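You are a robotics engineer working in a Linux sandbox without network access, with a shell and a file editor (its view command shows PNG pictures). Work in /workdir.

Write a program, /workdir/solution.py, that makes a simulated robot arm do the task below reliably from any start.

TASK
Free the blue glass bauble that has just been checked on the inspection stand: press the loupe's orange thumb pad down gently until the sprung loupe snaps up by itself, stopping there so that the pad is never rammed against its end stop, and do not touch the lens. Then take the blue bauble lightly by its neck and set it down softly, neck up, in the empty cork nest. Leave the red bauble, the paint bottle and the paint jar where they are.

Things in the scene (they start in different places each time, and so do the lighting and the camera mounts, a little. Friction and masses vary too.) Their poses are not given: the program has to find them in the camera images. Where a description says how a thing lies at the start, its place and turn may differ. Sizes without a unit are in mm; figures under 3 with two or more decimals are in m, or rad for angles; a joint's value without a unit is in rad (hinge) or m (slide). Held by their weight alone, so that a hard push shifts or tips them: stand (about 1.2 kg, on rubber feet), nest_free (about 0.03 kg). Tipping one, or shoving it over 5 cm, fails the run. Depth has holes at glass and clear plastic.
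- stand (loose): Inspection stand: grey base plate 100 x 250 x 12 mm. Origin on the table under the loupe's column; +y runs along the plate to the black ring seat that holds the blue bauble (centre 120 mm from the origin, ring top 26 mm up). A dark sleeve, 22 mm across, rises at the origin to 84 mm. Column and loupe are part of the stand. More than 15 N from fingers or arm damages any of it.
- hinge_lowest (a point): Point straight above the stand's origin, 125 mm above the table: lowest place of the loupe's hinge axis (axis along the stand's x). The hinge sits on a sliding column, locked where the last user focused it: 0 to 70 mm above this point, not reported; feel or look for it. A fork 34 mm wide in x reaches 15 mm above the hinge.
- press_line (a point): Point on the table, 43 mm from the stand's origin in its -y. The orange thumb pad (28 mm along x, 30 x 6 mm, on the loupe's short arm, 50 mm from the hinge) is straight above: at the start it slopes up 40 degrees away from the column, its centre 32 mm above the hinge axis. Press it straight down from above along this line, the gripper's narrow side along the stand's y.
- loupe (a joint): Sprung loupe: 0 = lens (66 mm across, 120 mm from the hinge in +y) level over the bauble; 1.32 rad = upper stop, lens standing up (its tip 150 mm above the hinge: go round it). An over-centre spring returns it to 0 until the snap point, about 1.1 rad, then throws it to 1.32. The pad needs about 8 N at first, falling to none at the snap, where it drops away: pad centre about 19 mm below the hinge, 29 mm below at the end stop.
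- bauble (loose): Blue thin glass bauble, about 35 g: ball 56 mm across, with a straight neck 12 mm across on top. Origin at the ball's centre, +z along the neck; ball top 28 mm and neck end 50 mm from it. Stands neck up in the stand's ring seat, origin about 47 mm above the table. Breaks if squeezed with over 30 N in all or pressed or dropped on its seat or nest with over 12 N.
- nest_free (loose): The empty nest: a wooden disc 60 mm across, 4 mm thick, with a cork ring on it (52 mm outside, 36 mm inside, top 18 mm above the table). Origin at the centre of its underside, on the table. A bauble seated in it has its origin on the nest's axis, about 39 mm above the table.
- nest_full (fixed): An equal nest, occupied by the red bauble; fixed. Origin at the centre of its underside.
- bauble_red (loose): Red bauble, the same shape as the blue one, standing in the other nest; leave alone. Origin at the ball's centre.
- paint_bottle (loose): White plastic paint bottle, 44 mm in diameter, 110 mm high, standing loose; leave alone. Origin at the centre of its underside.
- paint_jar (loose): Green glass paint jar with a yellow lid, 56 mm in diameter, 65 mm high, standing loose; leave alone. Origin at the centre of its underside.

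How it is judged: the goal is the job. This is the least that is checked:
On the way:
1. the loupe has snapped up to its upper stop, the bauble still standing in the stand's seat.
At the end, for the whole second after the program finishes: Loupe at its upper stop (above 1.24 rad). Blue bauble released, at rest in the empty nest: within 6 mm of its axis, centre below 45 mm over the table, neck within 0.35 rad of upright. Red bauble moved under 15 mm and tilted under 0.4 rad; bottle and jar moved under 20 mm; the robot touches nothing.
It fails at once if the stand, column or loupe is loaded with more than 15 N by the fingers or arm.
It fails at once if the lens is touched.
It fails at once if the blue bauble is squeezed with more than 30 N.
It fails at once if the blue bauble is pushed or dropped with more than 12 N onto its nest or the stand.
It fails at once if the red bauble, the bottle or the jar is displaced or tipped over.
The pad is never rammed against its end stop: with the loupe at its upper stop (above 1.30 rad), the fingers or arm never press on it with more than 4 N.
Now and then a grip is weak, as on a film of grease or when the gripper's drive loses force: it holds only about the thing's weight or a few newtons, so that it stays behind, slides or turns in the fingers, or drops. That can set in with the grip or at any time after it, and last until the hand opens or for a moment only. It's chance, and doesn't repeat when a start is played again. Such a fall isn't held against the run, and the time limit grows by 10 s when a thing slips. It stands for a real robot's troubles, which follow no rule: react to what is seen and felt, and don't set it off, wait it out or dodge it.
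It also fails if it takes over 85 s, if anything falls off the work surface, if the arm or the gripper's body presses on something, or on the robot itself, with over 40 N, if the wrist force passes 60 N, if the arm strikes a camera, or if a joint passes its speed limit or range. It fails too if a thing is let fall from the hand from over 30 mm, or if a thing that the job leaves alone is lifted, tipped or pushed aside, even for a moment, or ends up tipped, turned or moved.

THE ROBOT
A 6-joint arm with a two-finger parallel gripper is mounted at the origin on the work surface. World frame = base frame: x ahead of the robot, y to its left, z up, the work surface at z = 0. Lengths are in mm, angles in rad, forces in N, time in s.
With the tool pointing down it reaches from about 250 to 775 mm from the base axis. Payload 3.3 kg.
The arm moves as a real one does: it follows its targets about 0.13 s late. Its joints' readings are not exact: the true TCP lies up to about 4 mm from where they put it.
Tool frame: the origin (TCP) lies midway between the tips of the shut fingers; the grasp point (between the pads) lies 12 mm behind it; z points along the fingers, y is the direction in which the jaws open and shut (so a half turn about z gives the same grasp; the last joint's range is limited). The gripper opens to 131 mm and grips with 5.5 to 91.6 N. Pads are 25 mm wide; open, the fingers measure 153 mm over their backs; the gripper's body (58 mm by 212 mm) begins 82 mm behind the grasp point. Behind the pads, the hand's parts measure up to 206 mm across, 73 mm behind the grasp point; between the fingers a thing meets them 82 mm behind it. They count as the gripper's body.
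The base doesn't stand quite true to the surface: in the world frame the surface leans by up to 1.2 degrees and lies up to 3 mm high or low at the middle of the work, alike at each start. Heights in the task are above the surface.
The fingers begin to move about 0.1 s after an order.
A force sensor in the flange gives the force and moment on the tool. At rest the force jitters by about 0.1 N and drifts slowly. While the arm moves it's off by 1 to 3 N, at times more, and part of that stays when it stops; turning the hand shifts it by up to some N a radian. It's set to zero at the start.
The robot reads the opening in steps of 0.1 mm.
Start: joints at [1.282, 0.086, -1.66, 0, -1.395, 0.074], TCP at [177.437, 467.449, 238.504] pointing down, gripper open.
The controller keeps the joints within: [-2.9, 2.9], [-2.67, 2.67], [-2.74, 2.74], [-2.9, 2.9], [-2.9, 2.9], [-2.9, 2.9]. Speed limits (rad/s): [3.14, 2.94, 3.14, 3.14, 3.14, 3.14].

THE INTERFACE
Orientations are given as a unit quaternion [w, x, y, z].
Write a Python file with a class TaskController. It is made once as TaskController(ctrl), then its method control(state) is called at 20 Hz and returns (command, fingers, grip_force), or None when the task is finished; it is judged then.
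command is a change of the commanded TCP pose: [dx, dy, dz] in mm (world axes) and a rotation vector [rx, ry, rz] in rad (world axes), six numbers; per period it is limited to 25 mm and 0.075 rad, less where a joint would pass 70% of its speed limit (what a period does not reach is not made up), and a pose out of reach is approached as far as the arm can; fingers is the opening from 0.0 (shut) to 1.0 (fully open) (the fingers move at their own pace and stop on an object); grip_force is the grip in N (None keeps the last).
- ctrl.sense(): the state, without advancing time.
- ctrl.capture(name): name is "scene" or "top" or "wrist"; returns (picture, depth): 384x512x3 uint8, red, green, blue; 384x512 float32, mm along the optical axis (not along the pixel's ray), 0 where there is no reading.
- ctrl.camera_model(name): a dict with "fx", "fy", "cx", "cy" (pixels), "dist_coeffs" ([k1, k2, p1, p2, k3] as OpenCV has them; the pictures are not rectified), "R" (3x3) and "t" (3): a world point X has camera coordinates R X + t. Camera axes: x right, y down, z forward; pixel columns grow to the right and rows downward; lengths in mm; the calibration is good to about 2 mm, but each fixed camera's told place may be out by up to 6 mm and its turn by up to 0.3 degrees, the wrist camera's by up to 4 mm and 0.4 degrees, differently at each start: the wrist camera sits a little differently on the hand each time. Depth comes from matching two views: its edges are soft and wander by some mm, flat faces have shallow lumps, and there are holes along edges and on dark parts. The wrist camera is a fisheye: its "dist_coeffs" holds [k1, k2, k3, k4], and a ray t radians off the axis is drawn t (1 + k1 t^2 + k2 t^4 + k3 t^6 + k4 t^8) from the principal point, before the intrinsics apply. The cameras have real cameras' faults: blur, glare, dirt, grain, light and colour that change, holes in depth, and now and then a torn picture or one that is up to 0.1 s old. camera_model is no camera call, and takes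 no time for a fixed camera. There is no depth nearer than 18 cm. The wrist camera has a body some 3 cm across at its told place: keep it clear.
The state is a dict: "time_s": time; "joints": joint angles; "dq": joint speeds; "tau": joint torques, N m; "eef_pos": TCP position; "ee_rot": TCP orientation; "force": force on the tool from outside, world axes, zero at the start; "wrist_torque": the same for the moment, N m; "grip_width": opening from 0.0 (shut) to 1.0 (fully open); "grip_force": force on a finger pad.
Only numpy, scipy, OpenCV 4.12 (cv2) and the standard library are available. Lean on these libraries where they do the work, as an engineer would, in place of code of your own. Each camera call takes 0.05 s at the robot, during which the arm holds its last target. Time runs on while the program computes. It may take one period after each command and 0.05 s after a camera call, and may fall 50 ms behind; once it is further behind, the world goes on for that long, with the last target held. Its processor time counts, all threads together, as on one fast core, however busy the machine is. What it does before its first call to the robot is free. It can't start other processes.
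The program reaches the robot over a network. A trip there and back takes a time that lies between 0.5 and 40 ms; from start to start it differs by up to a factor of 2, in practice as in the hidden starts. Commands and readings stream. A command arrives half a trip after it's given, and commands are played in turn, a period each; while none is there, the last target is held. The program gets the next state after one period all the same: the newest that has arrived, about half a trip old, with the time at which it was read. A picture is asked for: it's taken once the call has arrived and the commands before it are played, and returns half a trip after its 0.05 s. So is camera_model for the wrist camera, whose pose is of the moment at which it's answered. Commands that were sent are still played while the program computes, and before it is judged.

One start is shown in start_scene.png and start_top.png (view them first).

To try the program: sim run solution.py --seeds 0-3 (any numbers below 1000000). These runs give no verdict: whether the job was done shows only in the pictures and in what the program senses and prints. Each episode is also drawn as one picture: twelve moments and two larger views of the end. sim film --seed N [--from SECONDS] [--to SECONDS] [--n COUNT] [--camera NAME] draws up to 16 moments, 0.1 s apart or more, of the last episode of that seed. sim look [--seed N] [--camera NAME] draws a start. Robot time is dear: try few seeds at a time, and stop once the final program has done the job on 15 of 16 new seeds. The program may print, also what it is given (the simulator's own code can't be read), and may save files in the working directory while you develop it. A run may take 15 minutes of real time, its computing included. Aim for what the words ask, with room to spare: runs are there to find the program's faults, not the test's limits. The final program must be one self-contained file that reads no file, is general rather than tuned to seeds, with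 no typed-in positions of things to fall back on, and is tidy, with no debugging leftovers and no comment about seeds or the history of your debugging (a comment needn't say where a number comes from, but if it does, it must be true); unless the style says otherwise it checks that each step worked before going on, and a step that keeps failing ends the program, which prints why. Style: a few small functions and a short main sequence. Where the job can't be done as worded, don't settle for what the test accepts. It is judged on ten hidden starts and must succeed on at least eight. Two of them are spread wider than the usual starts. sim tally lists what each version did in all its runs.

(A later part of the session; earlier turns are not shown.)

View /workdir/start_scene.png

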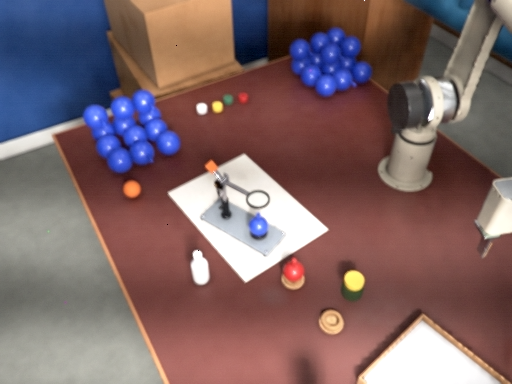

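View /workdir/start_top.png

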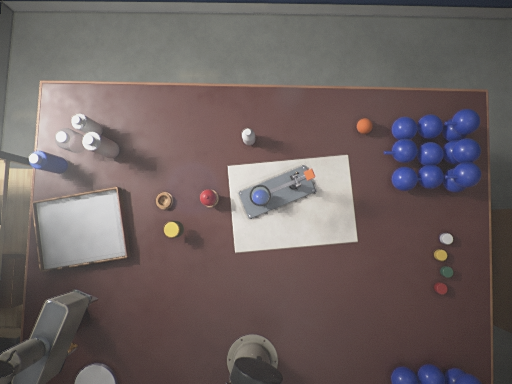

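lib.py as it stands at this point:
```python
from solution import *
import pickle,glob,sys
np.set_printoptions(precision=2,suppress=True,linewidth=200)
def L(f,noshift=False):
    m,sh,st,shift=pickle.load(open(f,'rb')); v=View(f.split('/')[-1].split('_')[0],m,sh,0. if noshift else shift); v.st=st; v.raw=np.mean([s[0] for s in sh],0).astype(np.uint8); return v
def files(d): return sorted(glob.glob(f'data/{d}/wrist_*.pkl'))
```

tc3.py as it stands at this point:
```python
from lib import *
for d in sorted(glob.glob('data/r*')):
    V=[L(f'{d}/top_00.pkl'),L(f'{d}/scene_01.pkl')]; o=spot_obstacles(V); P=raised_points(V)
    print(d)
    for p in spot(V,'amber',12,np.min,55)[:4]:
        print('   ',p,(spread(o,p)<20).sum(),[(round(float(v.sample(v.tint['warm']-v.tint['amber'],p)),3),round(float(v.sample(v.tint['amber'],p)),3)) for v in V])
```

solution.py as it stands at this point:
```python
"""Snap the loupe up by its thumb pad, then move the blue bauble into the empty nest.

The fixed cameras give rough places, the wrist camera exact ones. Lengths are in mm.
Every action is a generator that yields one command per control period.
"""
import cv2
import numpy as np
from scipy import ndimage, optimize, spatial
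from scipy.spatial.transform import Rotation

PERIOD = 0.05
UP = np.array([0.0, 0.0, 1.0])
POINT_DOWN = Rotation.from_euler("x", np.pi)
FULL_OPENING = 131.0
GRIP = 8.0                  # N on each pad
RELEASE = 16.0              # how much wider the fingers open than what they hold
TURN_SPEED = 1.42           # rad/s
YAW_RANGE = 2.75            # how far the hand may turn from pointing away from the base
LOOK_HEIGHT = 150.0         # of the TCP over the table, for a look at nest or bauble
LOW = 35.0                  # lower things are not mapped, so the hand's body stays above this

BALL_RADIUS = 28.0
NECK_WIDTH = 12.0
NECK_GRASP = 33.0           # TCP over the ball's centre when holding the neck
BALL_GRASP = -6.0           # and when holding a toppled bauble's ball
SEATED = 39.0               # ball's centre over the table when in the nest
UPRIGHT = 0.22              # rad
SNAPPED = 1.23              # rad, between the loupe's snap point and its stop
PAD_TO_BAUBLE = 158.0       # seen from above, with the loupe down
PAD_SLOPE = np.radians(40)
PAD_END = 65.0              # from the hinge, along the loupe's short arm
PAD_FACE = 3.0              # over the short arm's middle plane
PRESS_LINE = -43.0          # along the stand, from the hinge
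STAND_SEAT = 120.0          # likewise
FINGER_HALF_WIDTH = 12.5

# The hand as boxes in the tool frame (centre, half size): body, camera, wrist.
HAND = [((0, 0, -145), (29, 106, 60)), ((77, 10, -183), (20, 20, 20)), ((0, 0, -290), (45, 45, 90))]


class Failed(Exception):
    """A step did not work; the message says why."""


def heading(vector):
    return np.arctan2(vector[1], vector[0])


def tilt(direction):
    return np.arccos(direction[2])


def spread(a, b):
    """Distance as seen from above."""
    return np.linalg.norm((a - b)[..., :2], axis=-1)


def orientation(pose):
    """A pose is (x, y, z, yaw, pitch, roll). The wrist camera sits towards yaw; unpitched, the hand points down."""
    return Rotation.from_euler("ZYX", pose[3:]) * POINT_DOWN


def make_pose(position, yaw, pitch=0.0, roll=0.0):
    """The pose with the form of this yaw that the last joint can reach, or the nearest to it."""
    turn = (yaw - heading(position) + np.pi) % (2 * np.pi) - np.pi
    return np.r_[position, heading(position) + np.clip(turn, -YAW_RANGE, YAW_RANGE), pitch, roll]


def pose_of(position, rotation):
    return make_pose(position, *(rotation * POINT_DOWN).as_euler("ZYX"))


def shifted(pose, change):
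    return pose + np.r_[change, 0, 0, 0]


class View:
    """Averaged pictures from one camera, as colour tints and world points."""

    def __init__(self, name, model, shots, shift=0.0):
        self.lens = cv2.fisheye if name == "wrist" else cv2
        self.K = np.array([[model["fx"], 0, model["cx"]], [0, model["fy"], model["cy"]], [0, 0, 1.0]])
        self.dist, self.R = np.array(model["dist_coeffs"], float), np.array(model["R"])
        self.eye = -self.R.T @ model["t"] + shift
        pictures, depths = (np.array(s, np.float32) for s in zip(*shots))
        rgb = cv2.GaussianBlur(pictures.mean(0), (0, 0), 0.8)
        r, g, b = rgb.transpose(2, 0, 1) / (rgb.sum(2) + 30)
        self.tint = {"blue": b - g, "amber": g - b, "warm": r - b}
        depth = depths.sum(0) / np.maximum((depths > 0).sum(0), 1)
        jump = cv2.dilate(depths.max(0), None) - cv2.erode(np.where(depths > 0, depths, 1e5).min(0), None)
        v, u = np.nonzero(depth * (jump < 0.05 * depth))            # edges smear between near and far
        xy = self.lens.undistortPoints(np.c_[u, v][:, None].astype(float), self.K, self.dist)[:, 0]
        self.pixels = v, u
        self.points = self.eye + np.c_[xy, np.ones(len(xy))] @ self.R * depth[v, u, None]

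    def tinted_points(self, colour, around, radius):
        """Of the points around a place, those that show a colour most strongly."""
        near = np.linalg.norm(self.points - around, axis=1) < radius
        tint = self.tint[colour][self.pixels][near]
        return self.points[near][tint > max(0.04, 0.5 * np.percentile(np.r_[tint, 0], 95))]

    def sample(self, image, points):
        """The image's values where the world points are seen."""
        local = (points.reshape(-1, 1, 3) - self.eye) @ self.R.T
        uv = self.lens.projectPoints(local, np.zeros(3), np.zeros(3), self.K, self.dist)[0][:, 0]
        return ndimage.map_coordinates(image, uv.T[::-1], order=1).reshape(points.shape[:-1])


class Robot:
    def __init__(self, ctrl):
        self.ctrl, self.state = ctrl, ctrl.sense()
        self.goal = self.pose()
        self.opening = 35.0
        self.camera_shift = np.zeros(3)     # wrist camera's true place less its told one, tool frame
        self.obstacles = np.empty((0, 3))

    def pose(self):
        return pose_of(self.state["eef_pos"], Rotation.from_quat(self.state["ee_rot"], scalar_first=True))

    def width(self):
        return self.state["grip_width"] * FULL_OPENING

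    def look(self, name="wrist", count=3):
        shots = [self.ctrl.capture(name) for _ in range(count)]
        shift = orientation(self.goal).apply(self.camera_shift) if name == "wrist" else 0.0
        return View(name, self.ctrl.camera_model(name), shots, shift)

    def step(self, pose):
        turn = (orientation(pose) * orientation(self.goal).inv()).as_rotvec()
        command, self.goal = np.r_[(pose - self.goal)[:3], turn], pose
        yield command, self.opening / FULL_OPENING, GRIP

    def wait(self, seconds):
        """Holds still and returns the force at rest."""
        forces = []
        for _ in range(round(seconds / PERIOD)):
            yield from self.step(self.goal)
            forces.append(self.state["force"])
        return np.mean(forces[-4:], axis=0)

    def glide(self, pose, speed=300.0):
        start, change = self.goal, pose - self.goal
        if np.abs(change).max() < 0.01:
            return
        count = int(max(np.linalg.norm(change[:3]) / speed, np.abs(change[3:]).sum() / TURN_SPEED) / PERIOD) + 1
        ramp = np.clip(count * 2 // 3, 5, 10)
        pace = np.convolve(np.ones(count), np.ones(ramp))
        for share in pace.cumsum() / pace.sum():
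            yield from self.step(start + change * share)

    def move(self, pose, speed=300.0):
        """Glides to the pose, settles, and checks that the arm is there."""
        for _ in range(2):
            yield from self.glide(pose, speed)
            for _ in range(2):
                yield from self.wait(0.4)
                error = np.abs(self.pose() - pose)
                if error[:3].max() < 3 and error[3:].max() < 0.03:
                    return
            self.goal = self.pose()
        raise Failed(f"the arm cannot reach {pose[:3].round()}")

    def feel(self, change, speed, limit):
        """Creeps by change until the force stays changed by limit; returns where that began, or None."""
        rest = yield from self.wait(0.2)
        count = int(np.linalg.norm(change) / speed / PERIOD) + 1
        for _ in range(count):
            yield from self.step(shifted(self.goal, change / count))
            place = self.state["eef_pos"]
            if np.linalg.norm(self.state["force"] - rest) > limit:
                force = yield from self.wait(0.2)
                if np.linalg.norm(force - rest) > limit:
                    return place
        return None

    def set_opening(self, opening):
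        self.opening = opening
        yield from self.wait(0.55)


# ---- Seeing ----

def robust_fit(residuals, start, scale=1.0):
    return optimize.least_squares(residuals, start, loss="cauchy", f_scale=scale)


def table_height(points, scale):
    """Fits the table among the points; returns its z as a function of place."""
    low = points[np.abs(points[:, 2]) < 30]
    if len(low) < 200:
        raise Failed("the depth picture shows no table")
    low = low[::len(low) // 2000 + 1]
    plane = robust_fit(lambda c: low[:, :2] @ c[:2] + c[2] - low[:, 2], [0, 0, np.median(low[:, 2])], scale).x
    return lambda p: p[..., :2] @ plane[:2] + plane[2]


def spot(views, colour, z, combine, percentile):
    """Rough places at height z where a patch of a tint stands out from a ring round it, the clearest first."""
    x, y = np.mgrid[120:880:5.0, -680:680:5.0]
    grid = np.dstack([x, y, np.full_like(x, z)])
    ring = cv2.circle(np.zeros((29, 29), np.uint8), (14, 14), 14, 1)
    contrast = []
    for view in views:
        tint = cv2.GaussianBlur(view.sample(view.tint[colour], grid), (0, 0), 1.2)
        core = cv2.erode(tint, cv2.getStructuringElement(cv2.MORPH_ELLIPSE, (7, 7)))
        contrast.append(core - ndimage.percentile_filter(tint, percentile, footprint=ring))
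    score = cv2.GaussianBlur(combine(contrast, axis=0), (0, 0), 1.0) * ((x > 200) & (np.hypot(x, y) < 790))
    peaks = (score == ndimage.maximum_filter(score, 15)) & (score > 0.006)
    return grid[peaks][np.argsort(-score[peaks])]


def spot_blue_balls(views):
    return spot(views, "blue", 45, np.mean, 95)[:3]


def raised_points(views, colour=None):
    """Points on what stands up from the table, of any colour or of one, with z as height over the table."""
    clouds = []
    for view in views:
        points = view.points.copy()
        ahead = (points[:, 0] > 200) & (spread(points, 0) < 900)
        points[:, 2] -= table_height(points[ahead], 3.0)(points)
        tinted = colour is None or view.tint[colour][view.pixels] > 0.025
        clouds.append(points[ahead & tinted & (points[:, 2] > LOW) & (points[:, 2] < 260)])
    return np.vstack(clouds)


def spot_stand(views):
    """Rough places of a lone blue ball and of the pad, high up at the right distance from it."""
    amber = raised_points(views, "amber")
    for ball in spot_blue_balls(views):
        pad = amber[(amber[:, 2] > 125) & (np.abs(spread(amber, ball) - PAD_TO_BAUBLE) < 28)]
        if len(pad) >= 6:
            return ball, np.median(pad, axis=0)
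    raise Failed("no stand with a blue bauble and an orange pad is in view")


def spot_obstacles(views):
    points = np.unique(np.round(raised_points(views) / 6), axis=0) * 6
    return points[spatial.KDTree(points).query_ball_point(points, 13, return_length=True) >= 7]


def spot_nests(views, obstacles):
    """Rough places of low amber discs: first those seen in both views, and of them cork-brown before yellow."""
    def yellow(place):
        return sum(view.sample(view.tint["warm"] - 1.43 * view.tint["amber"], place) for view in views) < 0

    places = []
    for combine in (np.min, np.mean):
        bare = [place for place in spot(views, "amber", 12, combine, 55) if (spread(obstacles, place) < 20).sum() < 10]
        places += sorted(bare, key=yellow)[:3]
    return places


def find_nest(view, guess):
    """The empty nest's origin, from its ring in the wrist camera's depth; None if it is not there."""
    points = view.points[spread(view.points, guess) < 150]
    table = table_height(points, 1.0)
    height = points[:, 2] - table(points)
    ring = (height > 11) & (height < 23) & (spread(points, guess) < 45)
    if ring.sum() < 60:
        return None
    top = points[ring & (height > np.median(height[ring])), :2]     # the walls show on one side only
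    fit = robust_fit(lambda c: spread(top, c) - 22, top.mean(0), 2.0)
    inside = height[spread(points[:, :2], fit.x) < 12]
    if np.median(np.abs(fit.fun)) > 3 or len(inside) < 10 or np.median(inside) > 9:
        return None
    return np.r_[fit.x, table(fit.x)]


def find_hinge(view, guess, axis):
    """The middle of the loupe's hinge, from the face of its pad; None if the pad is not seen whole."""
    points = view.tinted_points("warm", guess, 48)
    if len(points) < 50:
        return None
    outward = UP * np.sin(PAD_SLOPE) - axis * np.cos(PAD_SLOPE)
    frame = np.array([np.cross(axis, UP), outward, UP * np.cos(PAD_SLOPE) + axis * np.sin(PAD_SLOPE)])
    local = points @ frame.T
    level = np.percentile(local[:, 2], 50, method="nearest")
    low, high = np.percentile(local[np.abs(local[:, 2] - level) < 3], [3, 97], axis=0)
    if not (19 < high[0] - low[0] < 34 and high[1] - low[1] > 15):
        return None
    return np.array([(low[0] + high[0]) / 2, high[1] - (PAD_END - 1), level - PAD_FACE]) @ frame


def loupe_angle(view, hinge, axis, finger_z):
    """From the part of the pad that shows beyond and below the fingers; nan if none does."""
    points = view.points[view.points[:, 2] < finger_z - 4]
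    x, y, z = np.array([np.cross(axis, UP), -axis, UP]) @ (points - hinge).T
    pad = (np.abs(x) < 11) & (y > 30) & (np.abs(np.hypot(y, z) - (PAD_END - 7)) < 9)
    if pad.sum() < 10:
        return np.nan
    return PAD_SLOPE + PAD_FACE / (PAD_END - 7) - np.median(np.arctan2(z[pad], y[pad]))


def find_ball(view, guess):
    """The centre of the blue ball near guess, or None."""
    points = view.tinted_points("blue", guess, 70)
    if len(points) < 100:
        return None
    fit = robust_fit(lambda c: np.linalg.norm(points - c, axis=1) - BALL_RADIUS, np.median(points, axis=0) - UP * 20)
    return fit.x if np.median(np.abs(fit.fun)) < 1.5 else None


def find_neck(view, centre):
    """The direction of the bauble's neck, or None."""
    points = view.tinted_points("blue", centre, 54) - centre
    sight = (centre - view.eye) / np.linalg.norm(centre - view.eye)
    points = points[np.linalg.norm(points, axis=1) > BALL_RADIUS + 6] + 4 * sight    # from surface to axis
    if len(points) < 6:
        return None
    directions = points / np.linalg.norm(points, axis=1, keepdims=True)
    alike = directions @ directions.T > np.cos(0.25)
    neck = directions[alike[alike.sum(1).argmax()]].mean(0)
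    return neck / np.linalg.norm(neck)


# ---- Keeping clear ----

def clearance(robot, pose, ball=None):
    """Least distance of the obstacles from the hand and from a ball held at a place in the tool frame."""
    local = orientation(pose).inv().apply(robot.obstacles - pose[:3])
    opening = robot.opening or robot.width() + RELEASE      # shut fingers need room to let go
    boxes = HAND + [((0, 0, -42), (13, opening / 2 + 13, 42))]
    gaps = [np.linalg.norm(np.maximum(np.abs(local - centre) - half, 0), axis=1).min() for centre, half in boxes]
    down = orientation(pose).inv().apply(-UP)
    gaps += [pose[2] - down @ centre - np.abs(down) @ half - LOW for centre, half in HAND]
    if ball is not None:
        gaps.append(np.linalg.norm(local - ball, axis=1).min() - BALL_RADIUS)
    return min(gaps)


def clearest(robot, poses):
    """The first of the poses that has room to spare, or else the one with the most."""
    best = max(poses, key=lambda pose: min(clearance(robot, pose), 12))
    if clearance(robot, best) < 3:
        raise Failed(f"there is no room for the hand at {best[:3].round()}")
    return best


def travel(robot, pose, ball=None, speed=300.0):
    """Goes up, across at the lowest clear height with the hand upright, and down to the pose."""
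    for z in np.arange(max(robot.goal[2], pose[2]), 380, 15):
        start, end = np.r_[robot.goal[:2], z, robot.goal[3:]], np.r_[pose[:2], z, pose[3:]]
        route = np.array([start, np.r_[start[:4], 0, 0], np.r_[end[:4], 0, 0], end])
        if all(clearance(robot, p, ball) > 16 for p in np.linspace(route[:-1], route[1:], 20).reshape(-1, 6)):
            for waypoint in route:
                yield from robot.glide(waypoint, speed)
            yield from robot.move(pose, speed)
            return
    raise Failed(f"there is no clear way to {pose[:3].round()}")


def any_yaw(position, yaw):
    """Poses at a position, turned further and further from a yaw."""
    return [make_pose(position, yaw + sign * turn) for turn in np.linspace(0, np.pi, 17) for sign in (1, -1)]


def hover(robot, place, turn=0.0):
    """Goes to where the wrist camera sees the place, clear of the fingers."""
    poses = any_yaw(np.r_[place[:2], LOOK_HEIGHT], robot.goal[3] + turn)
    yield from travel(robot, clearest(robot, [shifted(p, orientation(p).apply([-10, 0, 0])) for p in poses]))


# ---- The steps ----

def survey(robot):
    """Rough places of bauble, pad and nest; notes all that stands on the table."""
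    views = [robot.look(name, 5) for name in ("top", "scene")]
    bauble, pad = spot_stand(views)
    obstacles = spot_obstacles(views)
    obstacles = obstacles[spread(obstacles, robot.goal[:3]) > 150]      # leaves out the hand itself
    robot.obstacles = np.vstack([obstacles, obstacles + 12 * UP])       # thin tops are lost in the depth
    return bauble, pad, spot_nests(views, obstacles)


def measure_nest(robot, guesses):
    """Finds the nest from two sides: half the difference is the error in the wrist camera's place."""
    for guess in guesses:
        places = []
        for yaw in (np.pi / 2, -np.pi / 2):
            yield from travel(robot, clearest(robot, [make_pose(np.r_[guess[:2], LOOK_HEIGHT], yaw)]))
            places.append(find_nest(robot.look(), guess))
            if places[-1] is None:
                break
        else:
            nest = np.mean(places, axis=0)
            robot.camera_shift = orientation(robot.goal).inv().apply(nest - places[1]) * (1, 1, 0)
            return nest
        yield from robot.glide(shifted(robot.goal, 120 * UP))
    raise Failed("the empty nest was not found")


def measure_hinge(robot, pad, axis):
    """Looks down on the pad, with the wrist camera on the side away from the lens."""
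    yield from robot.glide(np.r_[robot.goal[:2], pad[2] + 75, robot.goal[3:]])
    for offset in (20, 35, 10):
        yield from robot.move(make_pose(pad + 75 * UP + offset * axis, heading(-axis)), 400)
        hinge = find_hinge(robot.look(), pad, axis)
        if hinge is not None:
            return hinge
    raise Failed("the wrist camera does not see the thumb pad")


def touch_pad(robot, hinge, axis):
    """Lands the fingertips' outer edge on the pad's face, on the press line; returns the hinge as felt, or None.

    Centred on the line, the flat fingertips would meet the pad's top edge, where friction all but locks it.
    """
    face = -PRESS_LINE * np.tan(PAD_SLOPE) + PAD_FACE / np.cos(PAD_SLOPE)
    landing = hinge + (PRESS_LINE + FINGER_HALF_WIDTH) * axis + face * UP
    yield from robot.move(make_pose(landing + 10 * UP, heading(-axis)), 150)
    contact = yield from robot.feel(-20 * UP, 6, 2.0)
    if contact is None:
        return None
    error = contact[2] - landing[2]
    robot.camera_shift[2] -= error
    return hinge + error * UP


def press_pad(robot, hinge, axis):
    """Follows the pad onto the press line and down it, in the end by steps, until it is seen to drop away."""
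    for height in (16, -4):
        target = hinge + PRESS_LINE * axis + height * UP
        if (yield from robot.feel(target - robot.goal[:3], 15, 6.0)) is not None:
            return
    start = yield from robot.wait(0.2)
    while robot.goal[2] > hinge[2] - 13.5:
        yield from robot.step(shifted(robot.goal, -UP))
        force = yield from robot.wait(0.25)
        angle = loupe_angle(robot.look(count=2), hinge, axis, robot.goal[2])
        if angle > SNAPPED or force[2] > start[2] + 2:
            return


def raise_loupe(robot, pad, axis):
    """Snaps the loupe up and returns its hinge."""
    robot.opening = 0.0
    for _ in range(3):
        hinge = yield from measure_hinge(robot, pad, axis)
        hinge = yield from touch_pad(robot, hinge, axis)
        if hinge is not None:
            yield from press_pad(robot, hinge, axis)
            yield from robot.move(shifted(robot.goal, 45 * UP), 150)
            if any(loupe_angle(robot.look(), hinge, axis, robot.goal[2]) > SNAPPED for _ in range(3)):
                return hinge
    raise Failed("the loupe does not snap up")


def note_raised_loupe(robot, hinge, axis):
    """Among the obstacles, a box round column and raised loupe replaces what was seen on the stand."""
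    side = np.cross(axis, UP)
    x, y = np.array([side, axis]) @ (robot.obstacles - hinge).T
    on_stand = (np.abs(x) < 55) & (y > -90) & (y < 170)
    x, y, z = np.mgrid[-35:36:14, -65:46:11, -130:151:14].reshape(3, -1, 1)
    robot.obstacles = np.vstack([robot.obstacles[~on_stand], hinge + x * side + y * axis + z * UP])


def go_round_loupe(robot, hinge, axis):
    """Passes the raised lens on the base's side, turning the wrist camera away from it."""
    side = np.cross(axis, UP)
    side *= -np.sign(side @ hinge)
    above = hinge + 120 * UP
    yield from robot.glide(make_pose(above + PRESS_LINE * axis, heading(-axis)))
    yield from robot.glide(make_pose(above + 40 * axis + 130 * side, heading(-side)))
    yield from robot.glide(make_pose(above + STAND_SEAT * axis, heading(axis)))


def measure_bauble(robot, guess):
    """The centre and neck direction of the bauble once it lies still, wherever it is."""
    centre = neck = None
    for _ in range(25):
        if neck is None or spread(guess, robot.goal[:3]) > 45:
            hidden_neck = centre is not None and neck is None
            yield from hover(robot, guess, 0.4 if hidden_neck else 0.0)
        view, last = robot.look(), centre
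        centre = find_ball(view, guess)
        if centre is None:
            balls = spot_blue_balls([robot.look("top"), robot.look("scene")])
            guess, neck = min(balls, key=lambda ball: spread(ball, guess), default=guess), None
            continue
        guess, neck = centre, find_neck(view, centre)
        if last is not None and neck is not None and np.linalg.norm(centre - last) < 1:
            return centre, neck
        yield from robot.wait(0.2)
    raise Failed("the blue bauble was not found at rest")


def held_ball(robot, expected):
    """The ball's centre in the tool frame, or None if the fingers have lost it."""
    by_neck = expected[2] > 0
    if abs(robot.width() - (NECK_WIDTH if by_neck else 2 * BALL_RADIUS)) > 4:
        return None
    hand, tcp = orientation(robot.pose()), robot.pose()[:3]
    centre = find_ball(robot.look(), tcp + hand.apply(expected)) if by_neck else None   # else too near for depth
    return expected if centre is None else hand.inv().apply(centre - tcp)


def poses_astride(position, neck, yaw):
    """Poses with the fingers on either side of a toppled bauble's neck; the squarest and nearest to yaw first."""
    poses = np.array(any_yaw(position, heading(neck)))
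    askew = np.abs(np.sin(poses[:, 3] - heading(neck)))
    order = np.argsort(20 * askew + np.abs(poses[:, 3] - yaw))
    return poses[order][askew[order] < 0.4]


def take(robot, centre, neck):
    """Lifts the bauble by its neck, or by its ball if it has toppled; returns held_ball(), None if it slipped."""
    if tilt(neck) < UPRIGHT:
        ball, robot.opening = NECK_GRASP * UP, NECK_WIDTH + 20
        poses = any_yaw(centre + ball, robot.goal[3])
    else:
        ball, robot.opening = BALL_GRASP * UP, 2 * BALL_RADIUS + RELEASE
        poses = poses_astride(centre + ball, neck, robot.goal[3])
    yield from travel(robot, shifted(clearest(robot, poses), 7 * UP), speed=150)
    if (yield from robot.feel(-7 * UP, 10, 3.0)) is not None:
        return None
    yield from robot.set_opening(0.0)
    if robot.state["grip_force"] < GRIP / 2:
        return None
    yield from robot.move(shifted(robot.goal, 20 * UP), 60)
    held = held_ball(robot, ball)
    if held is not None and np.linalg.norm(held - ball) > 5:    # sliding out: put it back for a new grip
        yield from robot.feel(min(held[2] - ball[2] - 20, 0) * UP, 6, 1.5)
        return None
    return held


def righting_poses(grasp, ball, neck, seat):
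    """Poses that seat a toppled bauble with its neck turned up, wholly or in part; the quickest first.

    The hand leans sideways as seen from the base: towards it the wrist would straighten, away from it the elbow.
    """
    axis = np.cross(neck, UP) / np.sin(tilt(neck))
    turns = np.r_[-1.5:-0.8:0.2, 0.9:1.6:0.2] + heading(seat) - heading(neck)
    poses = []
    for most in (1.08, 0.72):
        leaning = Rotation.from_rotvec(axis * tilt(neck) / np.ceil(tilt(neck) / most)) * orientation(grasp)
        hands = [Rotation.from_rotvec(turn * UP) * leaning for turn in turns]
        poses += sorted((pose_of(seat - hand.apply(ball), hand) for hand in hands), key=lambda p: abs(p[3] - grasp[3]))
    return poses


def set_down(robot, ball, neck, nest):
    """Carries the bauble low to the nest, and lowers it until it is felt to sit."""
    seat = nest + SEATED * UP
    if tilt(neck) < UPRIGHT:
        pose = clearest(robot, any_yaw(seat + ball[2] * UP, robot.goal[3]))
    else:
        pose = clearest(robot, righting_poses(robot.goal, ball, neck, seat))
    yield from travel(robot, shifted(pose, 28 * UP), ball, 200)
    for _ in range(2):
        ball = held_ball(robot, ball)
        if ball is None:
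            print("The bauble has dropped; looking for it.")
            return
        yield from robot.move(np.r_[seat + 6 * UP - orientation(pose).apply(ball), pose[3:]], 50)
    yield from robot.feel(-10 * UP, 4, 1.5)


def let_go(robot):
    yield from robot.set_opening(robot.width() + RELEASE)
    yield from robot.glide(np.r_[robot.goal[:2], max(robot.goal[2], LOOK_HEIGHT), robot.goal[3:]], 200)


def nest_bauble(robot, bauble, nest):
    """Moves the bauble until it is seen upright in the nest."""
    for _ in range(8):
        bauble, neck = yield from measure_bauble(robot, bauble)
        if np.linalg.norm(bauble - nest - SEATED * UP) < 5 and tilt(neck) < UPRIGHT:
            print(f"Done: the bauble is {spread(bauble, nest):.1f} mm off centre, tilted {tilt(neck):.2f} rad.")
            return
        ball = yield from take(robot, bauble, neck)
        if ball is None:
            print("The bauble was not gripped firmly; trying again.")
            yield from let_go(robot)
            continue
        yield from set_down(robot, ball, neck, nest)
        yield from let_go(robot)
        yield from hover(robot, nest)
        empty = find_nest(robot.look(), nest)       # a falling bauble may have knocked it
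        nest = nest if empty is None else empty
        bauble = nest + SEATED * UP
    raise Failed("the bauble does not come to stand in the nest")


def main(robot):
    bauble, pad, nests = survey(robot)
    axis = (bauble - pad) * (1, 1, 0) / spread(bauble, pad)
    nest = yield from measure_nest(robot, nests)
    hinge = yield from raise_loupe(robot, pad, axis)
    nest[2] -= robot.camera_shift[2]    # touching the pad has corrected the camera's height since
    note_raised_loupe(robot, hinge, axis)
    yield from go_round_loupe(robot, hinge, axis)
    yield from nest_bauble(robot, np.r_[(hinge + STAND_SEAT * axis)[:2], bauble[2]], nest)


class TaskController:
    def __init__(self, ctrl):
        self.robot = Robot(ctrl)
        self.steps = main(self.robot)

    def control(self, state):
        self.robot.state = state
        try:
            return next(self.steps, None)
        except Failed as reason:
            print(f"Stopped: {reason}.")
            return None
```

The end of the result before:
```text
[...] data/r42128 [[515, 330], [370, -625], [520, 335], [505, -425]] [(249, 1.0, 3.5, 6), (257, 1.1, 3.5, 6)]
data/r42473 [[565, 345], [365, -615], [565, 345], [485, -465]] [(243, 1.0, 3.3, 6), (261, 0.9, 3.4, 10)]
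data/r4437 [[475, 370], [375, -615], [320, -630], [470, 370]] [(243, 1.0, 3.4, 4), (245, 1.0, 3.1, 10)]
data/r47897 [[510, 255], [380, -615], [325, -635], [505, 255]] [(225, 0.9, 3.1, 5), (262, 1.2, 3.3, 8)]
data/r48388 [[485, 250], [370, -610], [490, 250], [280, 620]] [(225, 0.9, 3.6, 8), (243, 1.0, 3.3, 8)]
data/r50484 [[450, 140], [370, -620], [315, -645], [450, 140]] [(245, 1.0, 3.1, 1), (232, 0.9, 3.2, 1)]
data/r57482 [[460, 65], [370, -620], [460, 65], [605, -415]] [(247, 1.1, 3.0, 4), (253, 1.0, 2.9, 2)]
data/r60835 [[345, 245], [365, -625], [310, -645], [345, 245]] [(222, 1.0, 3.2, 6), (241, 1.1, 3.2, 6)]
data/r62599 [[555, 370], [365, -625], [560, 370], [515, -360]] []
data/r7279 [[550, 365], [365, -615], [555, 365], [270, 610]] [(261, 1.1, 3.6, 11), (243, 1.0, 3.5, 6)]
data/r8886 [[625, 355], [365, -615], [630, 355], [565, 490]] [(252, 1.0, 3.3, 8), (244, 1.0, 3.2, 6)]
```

```bash
cd /workdir; python3 - <<'E'
s=open('solution.py').read()
s=s.replace('''    ring = (height > 11) & (height < 23) & (spread(points, guess) < 45)
    if ring.sum() < 60:''','''    ring = (height > 14) & (height < 23) & (spread(points, guess) < 48)
    if ring.sum() < 40:''')
open('solution.py','w').write(s)
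E
cat > tc6.py <<'E'
from lib import *
for d in sorted(glob.glob('data/r*')):
    V=[L(f'{d}/top_00.pkl'),L(f'{d}/scene_01.pkl')]; o=spot_obstacles(V); ns=spot_nests(V,o); b,pad=spot_stand(V); axis=(b-pad)*(1,1,0)/spread(b,pad)
    am=raised_points(V,'amber'); out=[d[5:],'pad0',int(((am[:,2]>125)&(abs(spread(am,b)-158)<28)).sum()),'obs',int((spread(o,ns[0])<20).sum())]; h=None; cnt=[]; db=False
    for i,f in enumerate(files(d[5:])):
        v=L(f); tcp=v.st['eef_pos']
        if i<2 and spread(tcp,ns[0])<20:
            P=v.points[spread(v.points,ns[0])<150]; H=P[:,2]-table_height(P,1.)(P); out+=[int(((H>14)&(H<23)&(spread(P,ns[0])<48)).sum()),find_nest(v,ns[0]) is not None]
        if h is None and spread(tcp,pad)<40:
            h=find_hinge(v,pad,axis); P=v.tinted_points('warm',pad,48); outw=UP*np.sin(PAD_SLOPE)-axis*np.cos(PAD_SLOPE); F=np.array([np.cross(axis,UP),outw,UP*np.cos(PAD_SLOPE)+axis*np.sin(PAD_SLOPE)]); l=P@F.T; l=l[abs(l[:,2]-np.median(l[:,2]))<3]
            out+=['pad',len(P),np.diff(np.percentile(l,[3,97],axis=0),axis=0)[0,:2].round()]; e0=pickle.load(open(f,'rb'))[3][2]
        elif h is not None and spread(tcp,pad)<40:
            hh=h+UP*pickle.load(open(f,'rb'))[3][2]; P=v.points[v.points[:,2]<tcp[2]-4]; x,y,z=np.array([np.cross(axis,UP),-axis,UP])@(P-hh).T
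            cnt.append(int(((abs(x)<11)&(y>30)&(abs(np.hypot(y,z)-58)<9)).sum()))
        elif h is not None and not db and spread(tcp,b)<40:
            db=True; c=find_ball(v,b); P=v.tinted_points('blue',b,70); N=v.tinted_points('blue',c,54)
            out+=['snap',cnt,'ball',len(P),round(float(np.median(abs(np.linalg.norm(P-c,axis=1)-28))),2),'neck',int((np.linalg.norm(N-c,axis=1)>34).sum())]; break
    print(*out)
E
python3 tc6.py
```

```text
r10115 pad0 133 obs 0 186 True 193 True pad 186 [23. 28.] snap [130, 115, 113, 131, 110, 32, 87] ball 503 0.33 neck 32
r13150 pad0 90 obs 0 187 True 198 True pad 161 [22. 24.] snap [105, 108, 110, 103, 90, 56, 39, 115] ball 515 0.4 neck 33
r15457 pad0 95 obs 0 178 True 192 True pad 173 [22. 28.] snap [133, 120, 105, 99, 61, 43, 107] ball 506 0.34 neck 30
r18873 pad0 109 obs 0 180 True 211 True pad 152 [23. 28.] snap [147, 136, 132, 100, 70, 85] ball 502 0.34 neck 26
r19979 pad0 101 obs 0 195 True 207 True pad 154 [22. 24.] snap [133, 130, 137, 97, 47, 90] ball 471 0.32 neck 27
r20598 pad0 121 obs 0 193 True 192 True pad 166 [24. 25.] snap [147, 124, 104, 118, 68, 87] ball 502 0.32 neck 31
r22432 pad0 119 obs 0 190 True 199 True pad 156 [22. 26.] snap [92, 93, 77, 91, 61, 22, 83] ball 465 0.39 neck 17
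r22922 pad0 102 obs 0 196 True pad 169 [21. 28.] snap [123, 106, 108, 99, 94, 61, 35, 96] ball 490 0.31 neck 38
r25866 pad0 142 obs 0
r26223 pad0 113 obs 0 196 True 204 True pad 158 [22. 26.] snap [116, 114, 101, 105, 90, 31, 92] ball 518 0.32 neck 30
r34611 pad0 104 obs 0 184 True 182 True pad 160 [23. 26.] snap [143, 151, 147, 128, 122, 99, 58, 97] ball 527 0.37 neck 39
r35106 pad0 84 obs 0 204 True 209 True pad 157 [23. 26.] snap [121, 109, 108, 98, 27, 105] ball 461 0.36 neck 14
r390 pad0 99 obs 0 179 True 193 True pad 155 [21. 24.] snap [132, 135, 124, 116, 99, 54, 100] ball 462 0.32 neck 22
r39754 pad0 88 obs 0 180 True 188 True pad 179 [23. 26.] snap [120, 118, 126, 100, 89, 58, 87] ball 512 0.32 neck 23
r42128 pad0 132 obs 0 193 True 196 True pad 170 [22. 26.] snap [101, 101, 96, 80, 78, 69, 26, 88] ball 514 0.32 neck 26
r42473 pad0 117 obs 0 186 True 195 True pad 172 [22. 28.] snap [113, 125, 114, 111, 60, 42, 99] ball 483 0.32 neck 34
r4437 pad0 111 obs 0 202 True 190 True pad 173 [22. 26.] snap [143, 124, 118, 101, 80, 40, 94] ball 476 0.37 neck 28
r47897 pad0 184 obs 0 168 True 198 True pad 190 [22. 25.] snap [121, 121, 97, 86, 95, 30, 96] ball 490 0.31 neck 35
r48388 pad0 75 obs 0 178 True 196 True pad 174 [22. 26.] snap [135, 123, 124, 122, 107, 68, 65, 86] ball 447 0.35 neck 14
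r50484 pad0 125 obs 0 190 True 178 True pad 166 [22. 25.] snap [111, 122, 105, 92, 80, 41, 94] ball 529 0.33 neck 35
r57482 pad0 98 obs 0 199 True 190 True pad 163 [23. 27.] snap [122, 110, 110, 123, 93, 38, 94] ball 472 0.32 neck 30
r60835 pad0 104 obs 0 171 True 196 True pad 163 [22. 27.] snap [130, 126, 121, 111, 44, 85] ball 488 0.34 neck 31
r62599 pad0 87 obs 0
r7279 pad0 93 obs 0 208 True 185 True pad 149 [22. 25.] snap [121, 122, 134, 119, 72, 51, 95] ball 506 0.28 neck 34
r8886 pad0 76 obs 0 197 True 194 True pad 181 [23. 27.] snap [127, 142, 120, 108, 103, 61, 101] ball 508 0.35 neck 41
```

```bash
cd /workdir; sed -i 's/if not (19 < high\[0\]/if not (15 < high[0]/; s/    if pad.sum() < 10:/    if pad.sum() < 8:/' solution.py; awk 'length>120' solution.py; sim run solution.py --seeds 300-307 --film | grep -v drawn
```

```text
seed 300: ran (41.13 s, 0.46 s of it while the program computed)
  peaks (forces smoothed over 0.04 s; joint_speed as a share of its limit): {'wrist_N': 4.72, 'joint_speed': 0.45}
  printed:
    Done: the bauble is 1.2 mm off centre, tilted 0.07 rad.
seed 301: ran (41.82 s, 0.48 s of it while the program computed)
  peaks (forces smoothed over 0.04 s; joint_speed as a share of its limit): {'wrist_N': 4.69, 'joint_speed': 0.45}
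  printed:
    Done: the bauble is 0.5 mm off centre, tilted 0.03 rad.
seed 302: ran (41.42 s, 0.34 s of it while the program computed)
  peaks (forces smoothed over 0.04 s; joint_speed as a share of its limit): {'wrist_N': 4.36, 'joint_speed': 0.45}
  printed:
    Done: the bauble is 0.9 mm off centre, tilted 0.05 rad.
seed 303: ran (41.35 s, 0.39 s of it while the program computed)
  peaks (forces smoothed over 0.04 s; joint_speed as a share of its limit): {'wrist_N': 5.22, 'joint_speed': 0.45}
  printed:
    Done: the bauble is 0.9 mm off centre, tilted 0.05 rad.
seed 304: ran (41.57 s, 0.42 s of it while the program computed)
  peaks (forces smoothed over 0.04 s; joint_speed as a share of its limit): {'wrist_N': 5.75, 'joint_speed': 0.45}
  printed:
    Done: the bauble is 0.8 mm off centre, tilted 0.04 rad.
seed 305: ran (39.66 s, 0.46 s of it while the program computed)
  peaks (forces smoothed over 0.04 s; joint_speed as a share of its limit): {'wrist_N': 4.71, 'joint_speed': 0.45}
  printed:
    Done: the bauble is 0.5 mm off centre, tilted 0.02 rad.
seed 306: ran (40.24 s, 0.36 s of it while the program computed)
  peaks (forces smoothed over 0.04 s; joint_speed as a share of its limit): {'wrist_N': 5.59, 'joint_speed': 0.45}
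  printed:
    Done: the bauble is 1.5 mm off centre, tilted 0.08 rad.
seed 307: ran (42.13 s, 0.51 s of it while the program computed)
  peaks (forces smoothed over 0.04 s; joint_speed as a share of its limit): {'wrist_N': 4.6, 'joint_speed': 0.45}
  printed:
    Done: the bauble is 0.8 mm off centre, tilted 0.03 rad.
8 run
```

```bash
cd /workdir; sim run solution.py --seeds 308-315 --film | grep -v drawn; ls pics | grep "_3[01][0-9].png" | tr '\n' ' '; python3 - <<'E'
import cv2,glob,numpy as np
fs=sorted(glob.glob('/workdir/pics/film_*_3[01][0-9].png'),key=lambda f:f[-7:])
T=[]
for f in fs:
    im=cv2.imread(f); t=cv2.resize(im[800:1020,700:1080],None,fx=1.25,fy=1.25); cv2.putText(t,f[-7:-4],(5,18),0,.6,(0,255,255),2); T.append(t)
cv2.imwrite('/workdir/pics/t.png',np.vstack([np.hstack(T[i:i+4]) for i in range(0,16,4)]))
E
```

View /workdir/pics/t.png

```text
seed 308: ran (41.71 s, 0.77 s of it while the program computed)
  peaks (forces smoothed over 0.04 s; joint_speed as a share of its limit): {'wrist_N': 4.75, 'joint_speed': 0.45}
  printed:
    Done: the bauble is 0.9 mm off centre, tilted 0.06 rad.
seed 309: ran (42.37 s, 0.42 s of it while the program computed)
  peaks (forces smoothed over 0.04 s; joint_speed as a share of its limit): {'wrist_N': 4.53, 'joint_speed': 0.45}
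  printed:
    Done: the bauble is 1.0 mm off centre, tilted 0.03 rad.
seed 310: ran (40.03 s, 0.38 s of it while the program computed)
  peaks (forces smoothed over 0.04 s; joint_speed as a share of its limit): {'wrist_N': 5.69, 'joint_speed': 0.45}
  printed:
    Done: the bauble is 1.0 mm off centre, tilted 0.06 rad.
seed 311: ran (48.12 s, 0.35 s of it while the program computed)
  peaks (forces smoothed over 0.04 s; joint_speed as a share of its limit): {'wrist_N': 4.65, 'joint_speed': 0.45}
  printed:
    Done: the bauble is 1.8 mm off centre, tilted 0.06 rad.
seed 312: ran (41.73 s, 0.31 s of it while the program computed)
  peaks (forces smoothed over 0.04 s; joint_speed as a share of its limit): {'wrist_N': 4.53, 'joint_speed': 0.45}
  printed:
    Done: the bauble is 0.8 mm off centre, tilted 0.07 rad.
seed 313: ran (43.71 s, 0.59 s of it while the program computed)
  peaks (forces smoothed over 0.04 s; joint_speed as a share of its limit): {'wrist_N': 4.48, 'joint_speed': 0.45}
  printed:
    Done: the bauble is 0.7 mm off centre, tilted 0.04 rad.
seed 314: ran (42.24 s, 0.33 s of it while the program computed)
  peaks (forces smoothed over 0.04 s; joint_speed as a share of its limit): {'wrist_N': 4.78, 'joint_speed': 0.45}
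  printed:
    Done: the bauble is 0.8 mm off centre, tilted 0.05 rad.
seed 315: ran (40.68 s, 0.61 s of it while the program computed)
  peaks (forces smoothed over 0.04 s; joint_speed as a share of its limit): {'wrist_N': 4.37, 'joint_speed': 0.45}
  printed:
    Done: the bauble is 0.7 mm off centre, tilted 0.06 rad.
8 run
film_54_300.png film_54_301.png film_54_302.png film_54_303.png film_54_304.png film_54_305.png film_54_306.png film_54_307.png film_62_308.png film_62_309.png film_62_310.png film_62_311.png film_62_312.png film_62_313.png film_62_314.png film_62_315.png
```

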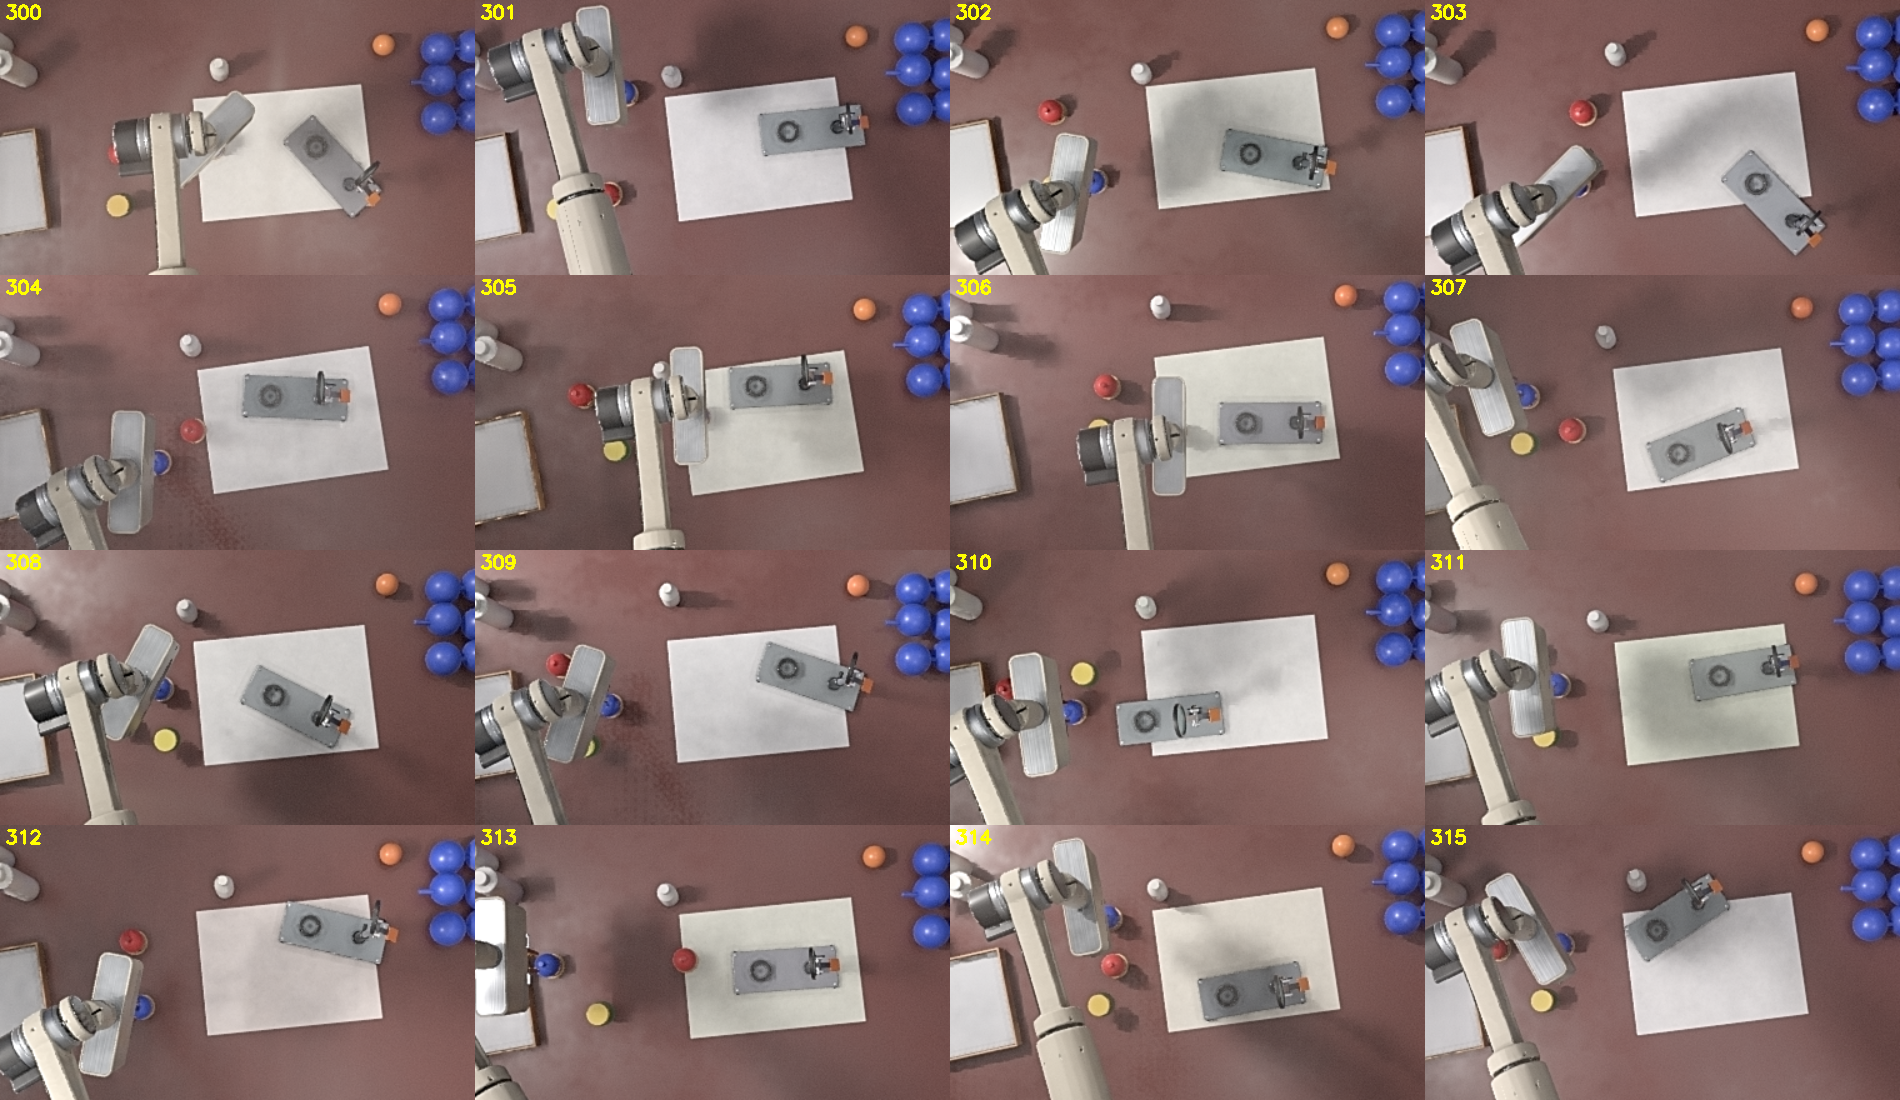

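```bash
cd /workdir; python3 - <<'E'
import cv2,glob,numpy as np
fs=sorted(glob.glob('/workdir/pics/film_*_3[01][0-9].png'),key=lambda f:f[-7:])
T=[]
for f in fs:
    im=cv2.imread(f); t=cv2.resize(im[820:940,200:390],None,fx=2,fy=2); cv2.putText(t,f[-7:-4],(5,18),0,.6,(0,255,255),2); T.append(t)
cv2.imwrite('/workdir/pics/t.png',np.vstack([np.hstack(T[i:i+4]) for i in range(0,16,4)]))
E
sim tally solution.py | tail -20; wc -l solution.py
```

View /workdir/pics/t.png

View /workdir/pics/film_62_311.png

```text
versions 1-4: 10 runs
version 5, ex.py: 1 runs, on seeds 0; peak wrist force 13 N, highest fall 0 mm, largest shift of a thing to be left alone 0 mm
version 6, dev.py: 3 runs, on seeds 0-2; peak wrist force 5 N, highest fall 0 mm, largest shift of a thing to be left alone 0 mm
version 7, dev.py: 6 runs, on seeds 3-8; peak wrist force 5 N, highest fall 0 mm, largest shift of a thing to be left alone 0 mm
version 8, dev.py: 1 runs, on seeds 8; peak wrist force 4 N, highest fall 11 mm, largest shift of a thing to be left alone 0 mm
version 9, dev.py: 2 runs, on seeds 9-10; peak wrist force 5 N, highest fall 15 mm, largest shift of a thing to be left alone 0 mm
version 10, dev.py: 3 runs, on seeds 11-13; peak wrist force 5 N, highest fall 15 mm, largest shift of a thing to be left alone 0 mm
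version 11, dev.py: 3 runs, on seeds 14-16; peak wrist force 11 N, highest fall 8 mm, largest shift of a thing to be left alone 0 mm
version 12, dev.py: 3 runs, on seeds 16-18; peak wrist force 5 N, highest fall 8 mm, largest shift of a thing to be left alone 0 mm
version 13, dev.py: 4 runs, on seeds 100-103; peak wrist force 5 N, highest fall 0 mm, largest shift of a thing to be left alone 0 mm
version 14, solution.py: 8 runs, on seeds 200-207; peak wrist force 6 N, highest fall 0 mm, largest shift of a thing to be left alone 0 mm
version 15, dev.py: 2 runs, on seeds 200,204; peak wrist force 2 N, highest fall 0 mm, largest shift of a thing to be left alone 0 mm
version 16, solution.py as it stands: 16 runs, on seeds 300-315; peak wrist force 6 N, highest fall 0 mm, largest shift of a thing to be left alone 0 mm
609 solution.py
```

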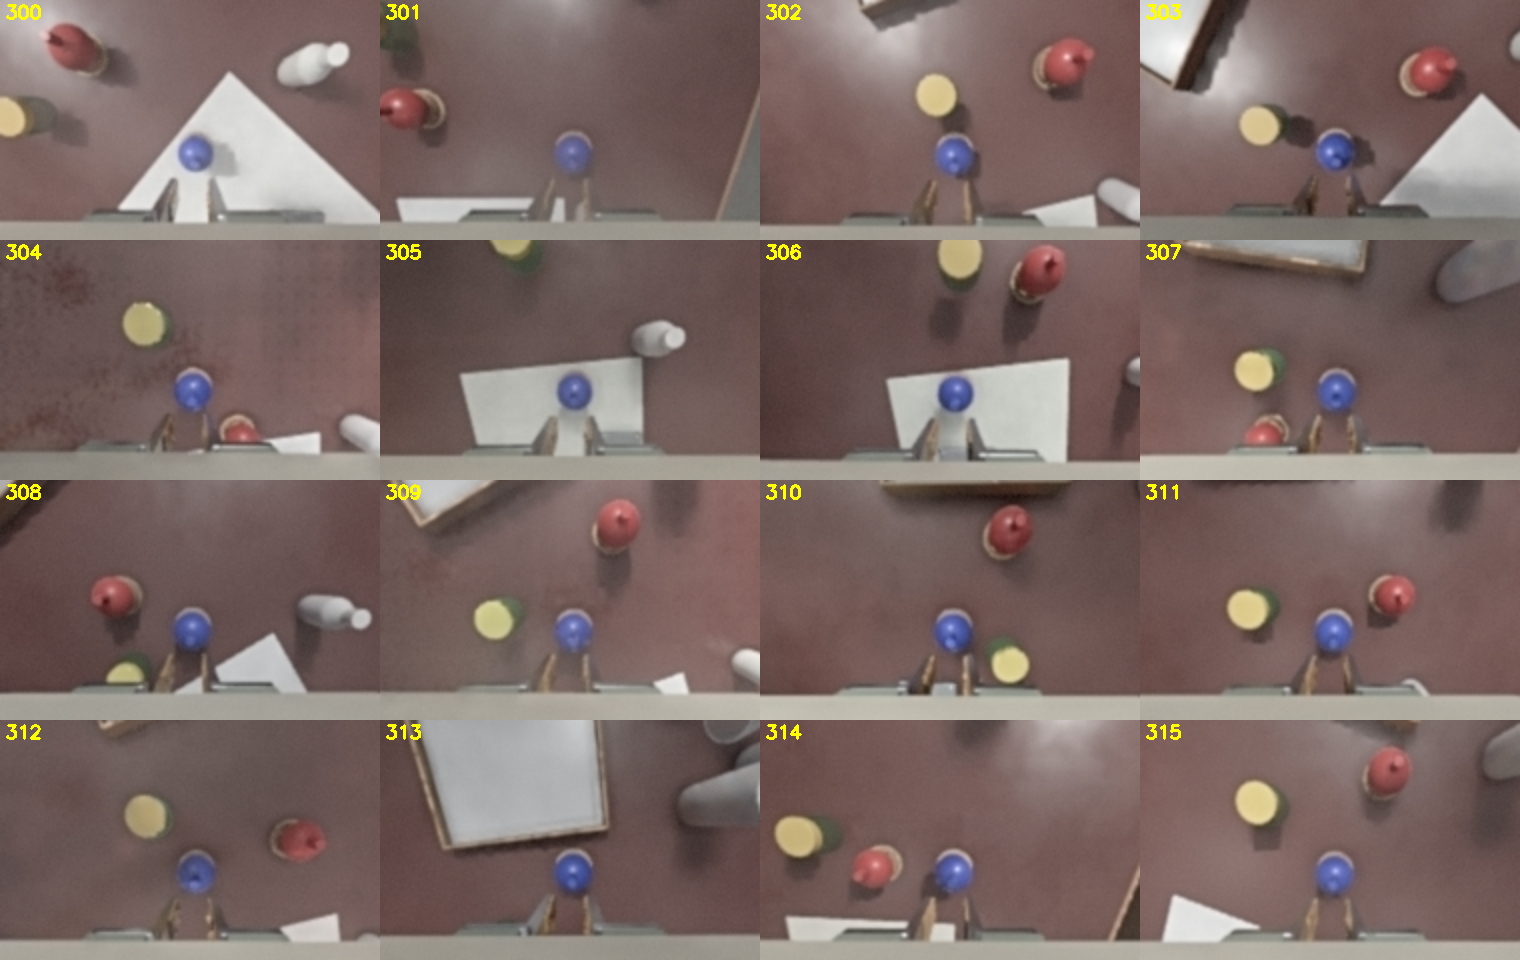

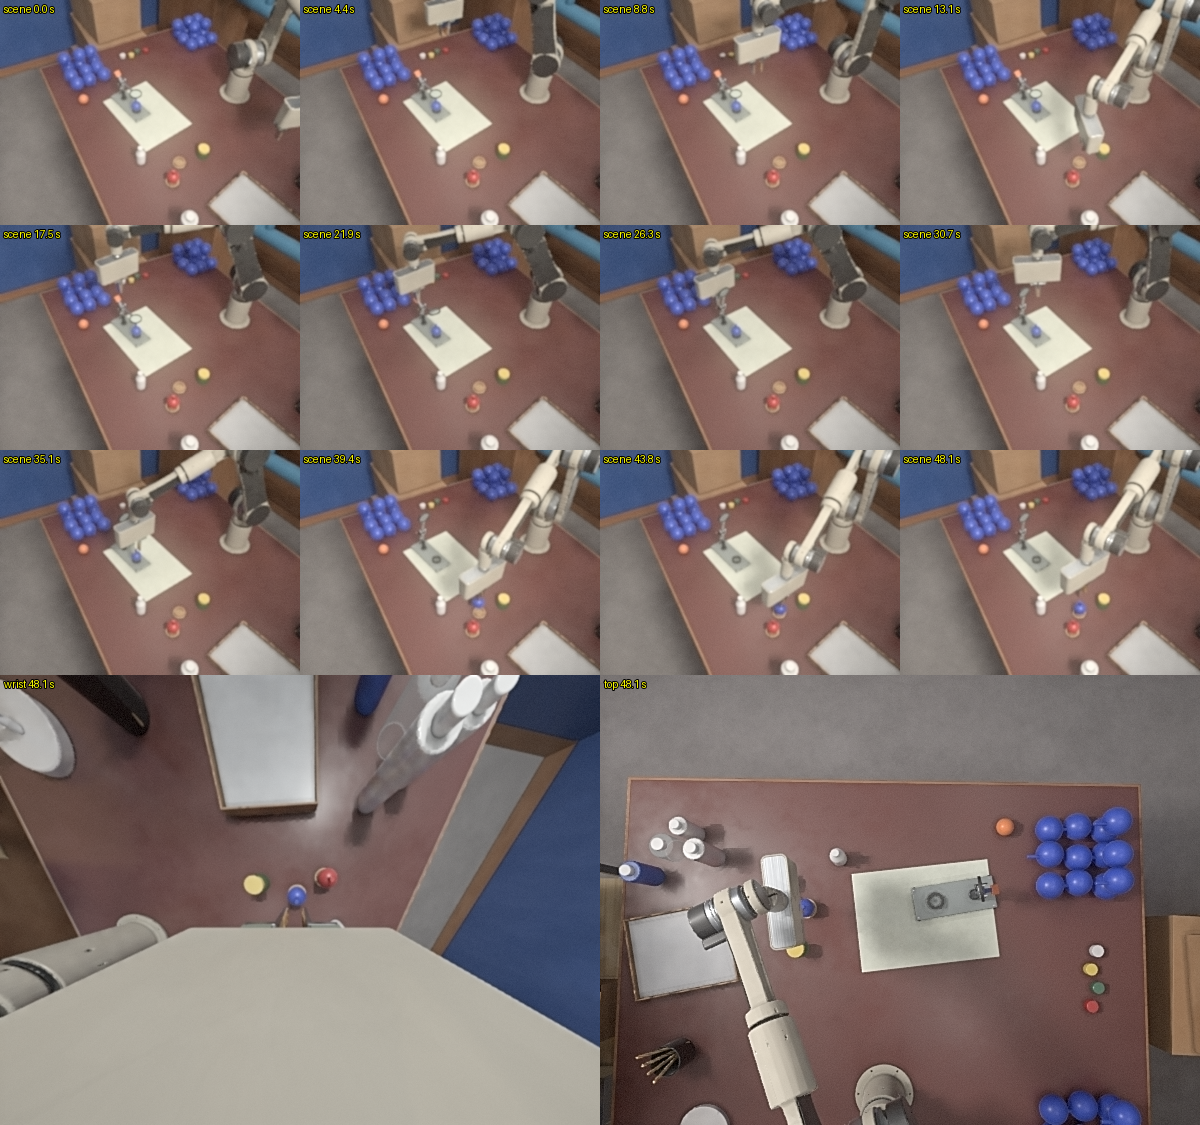

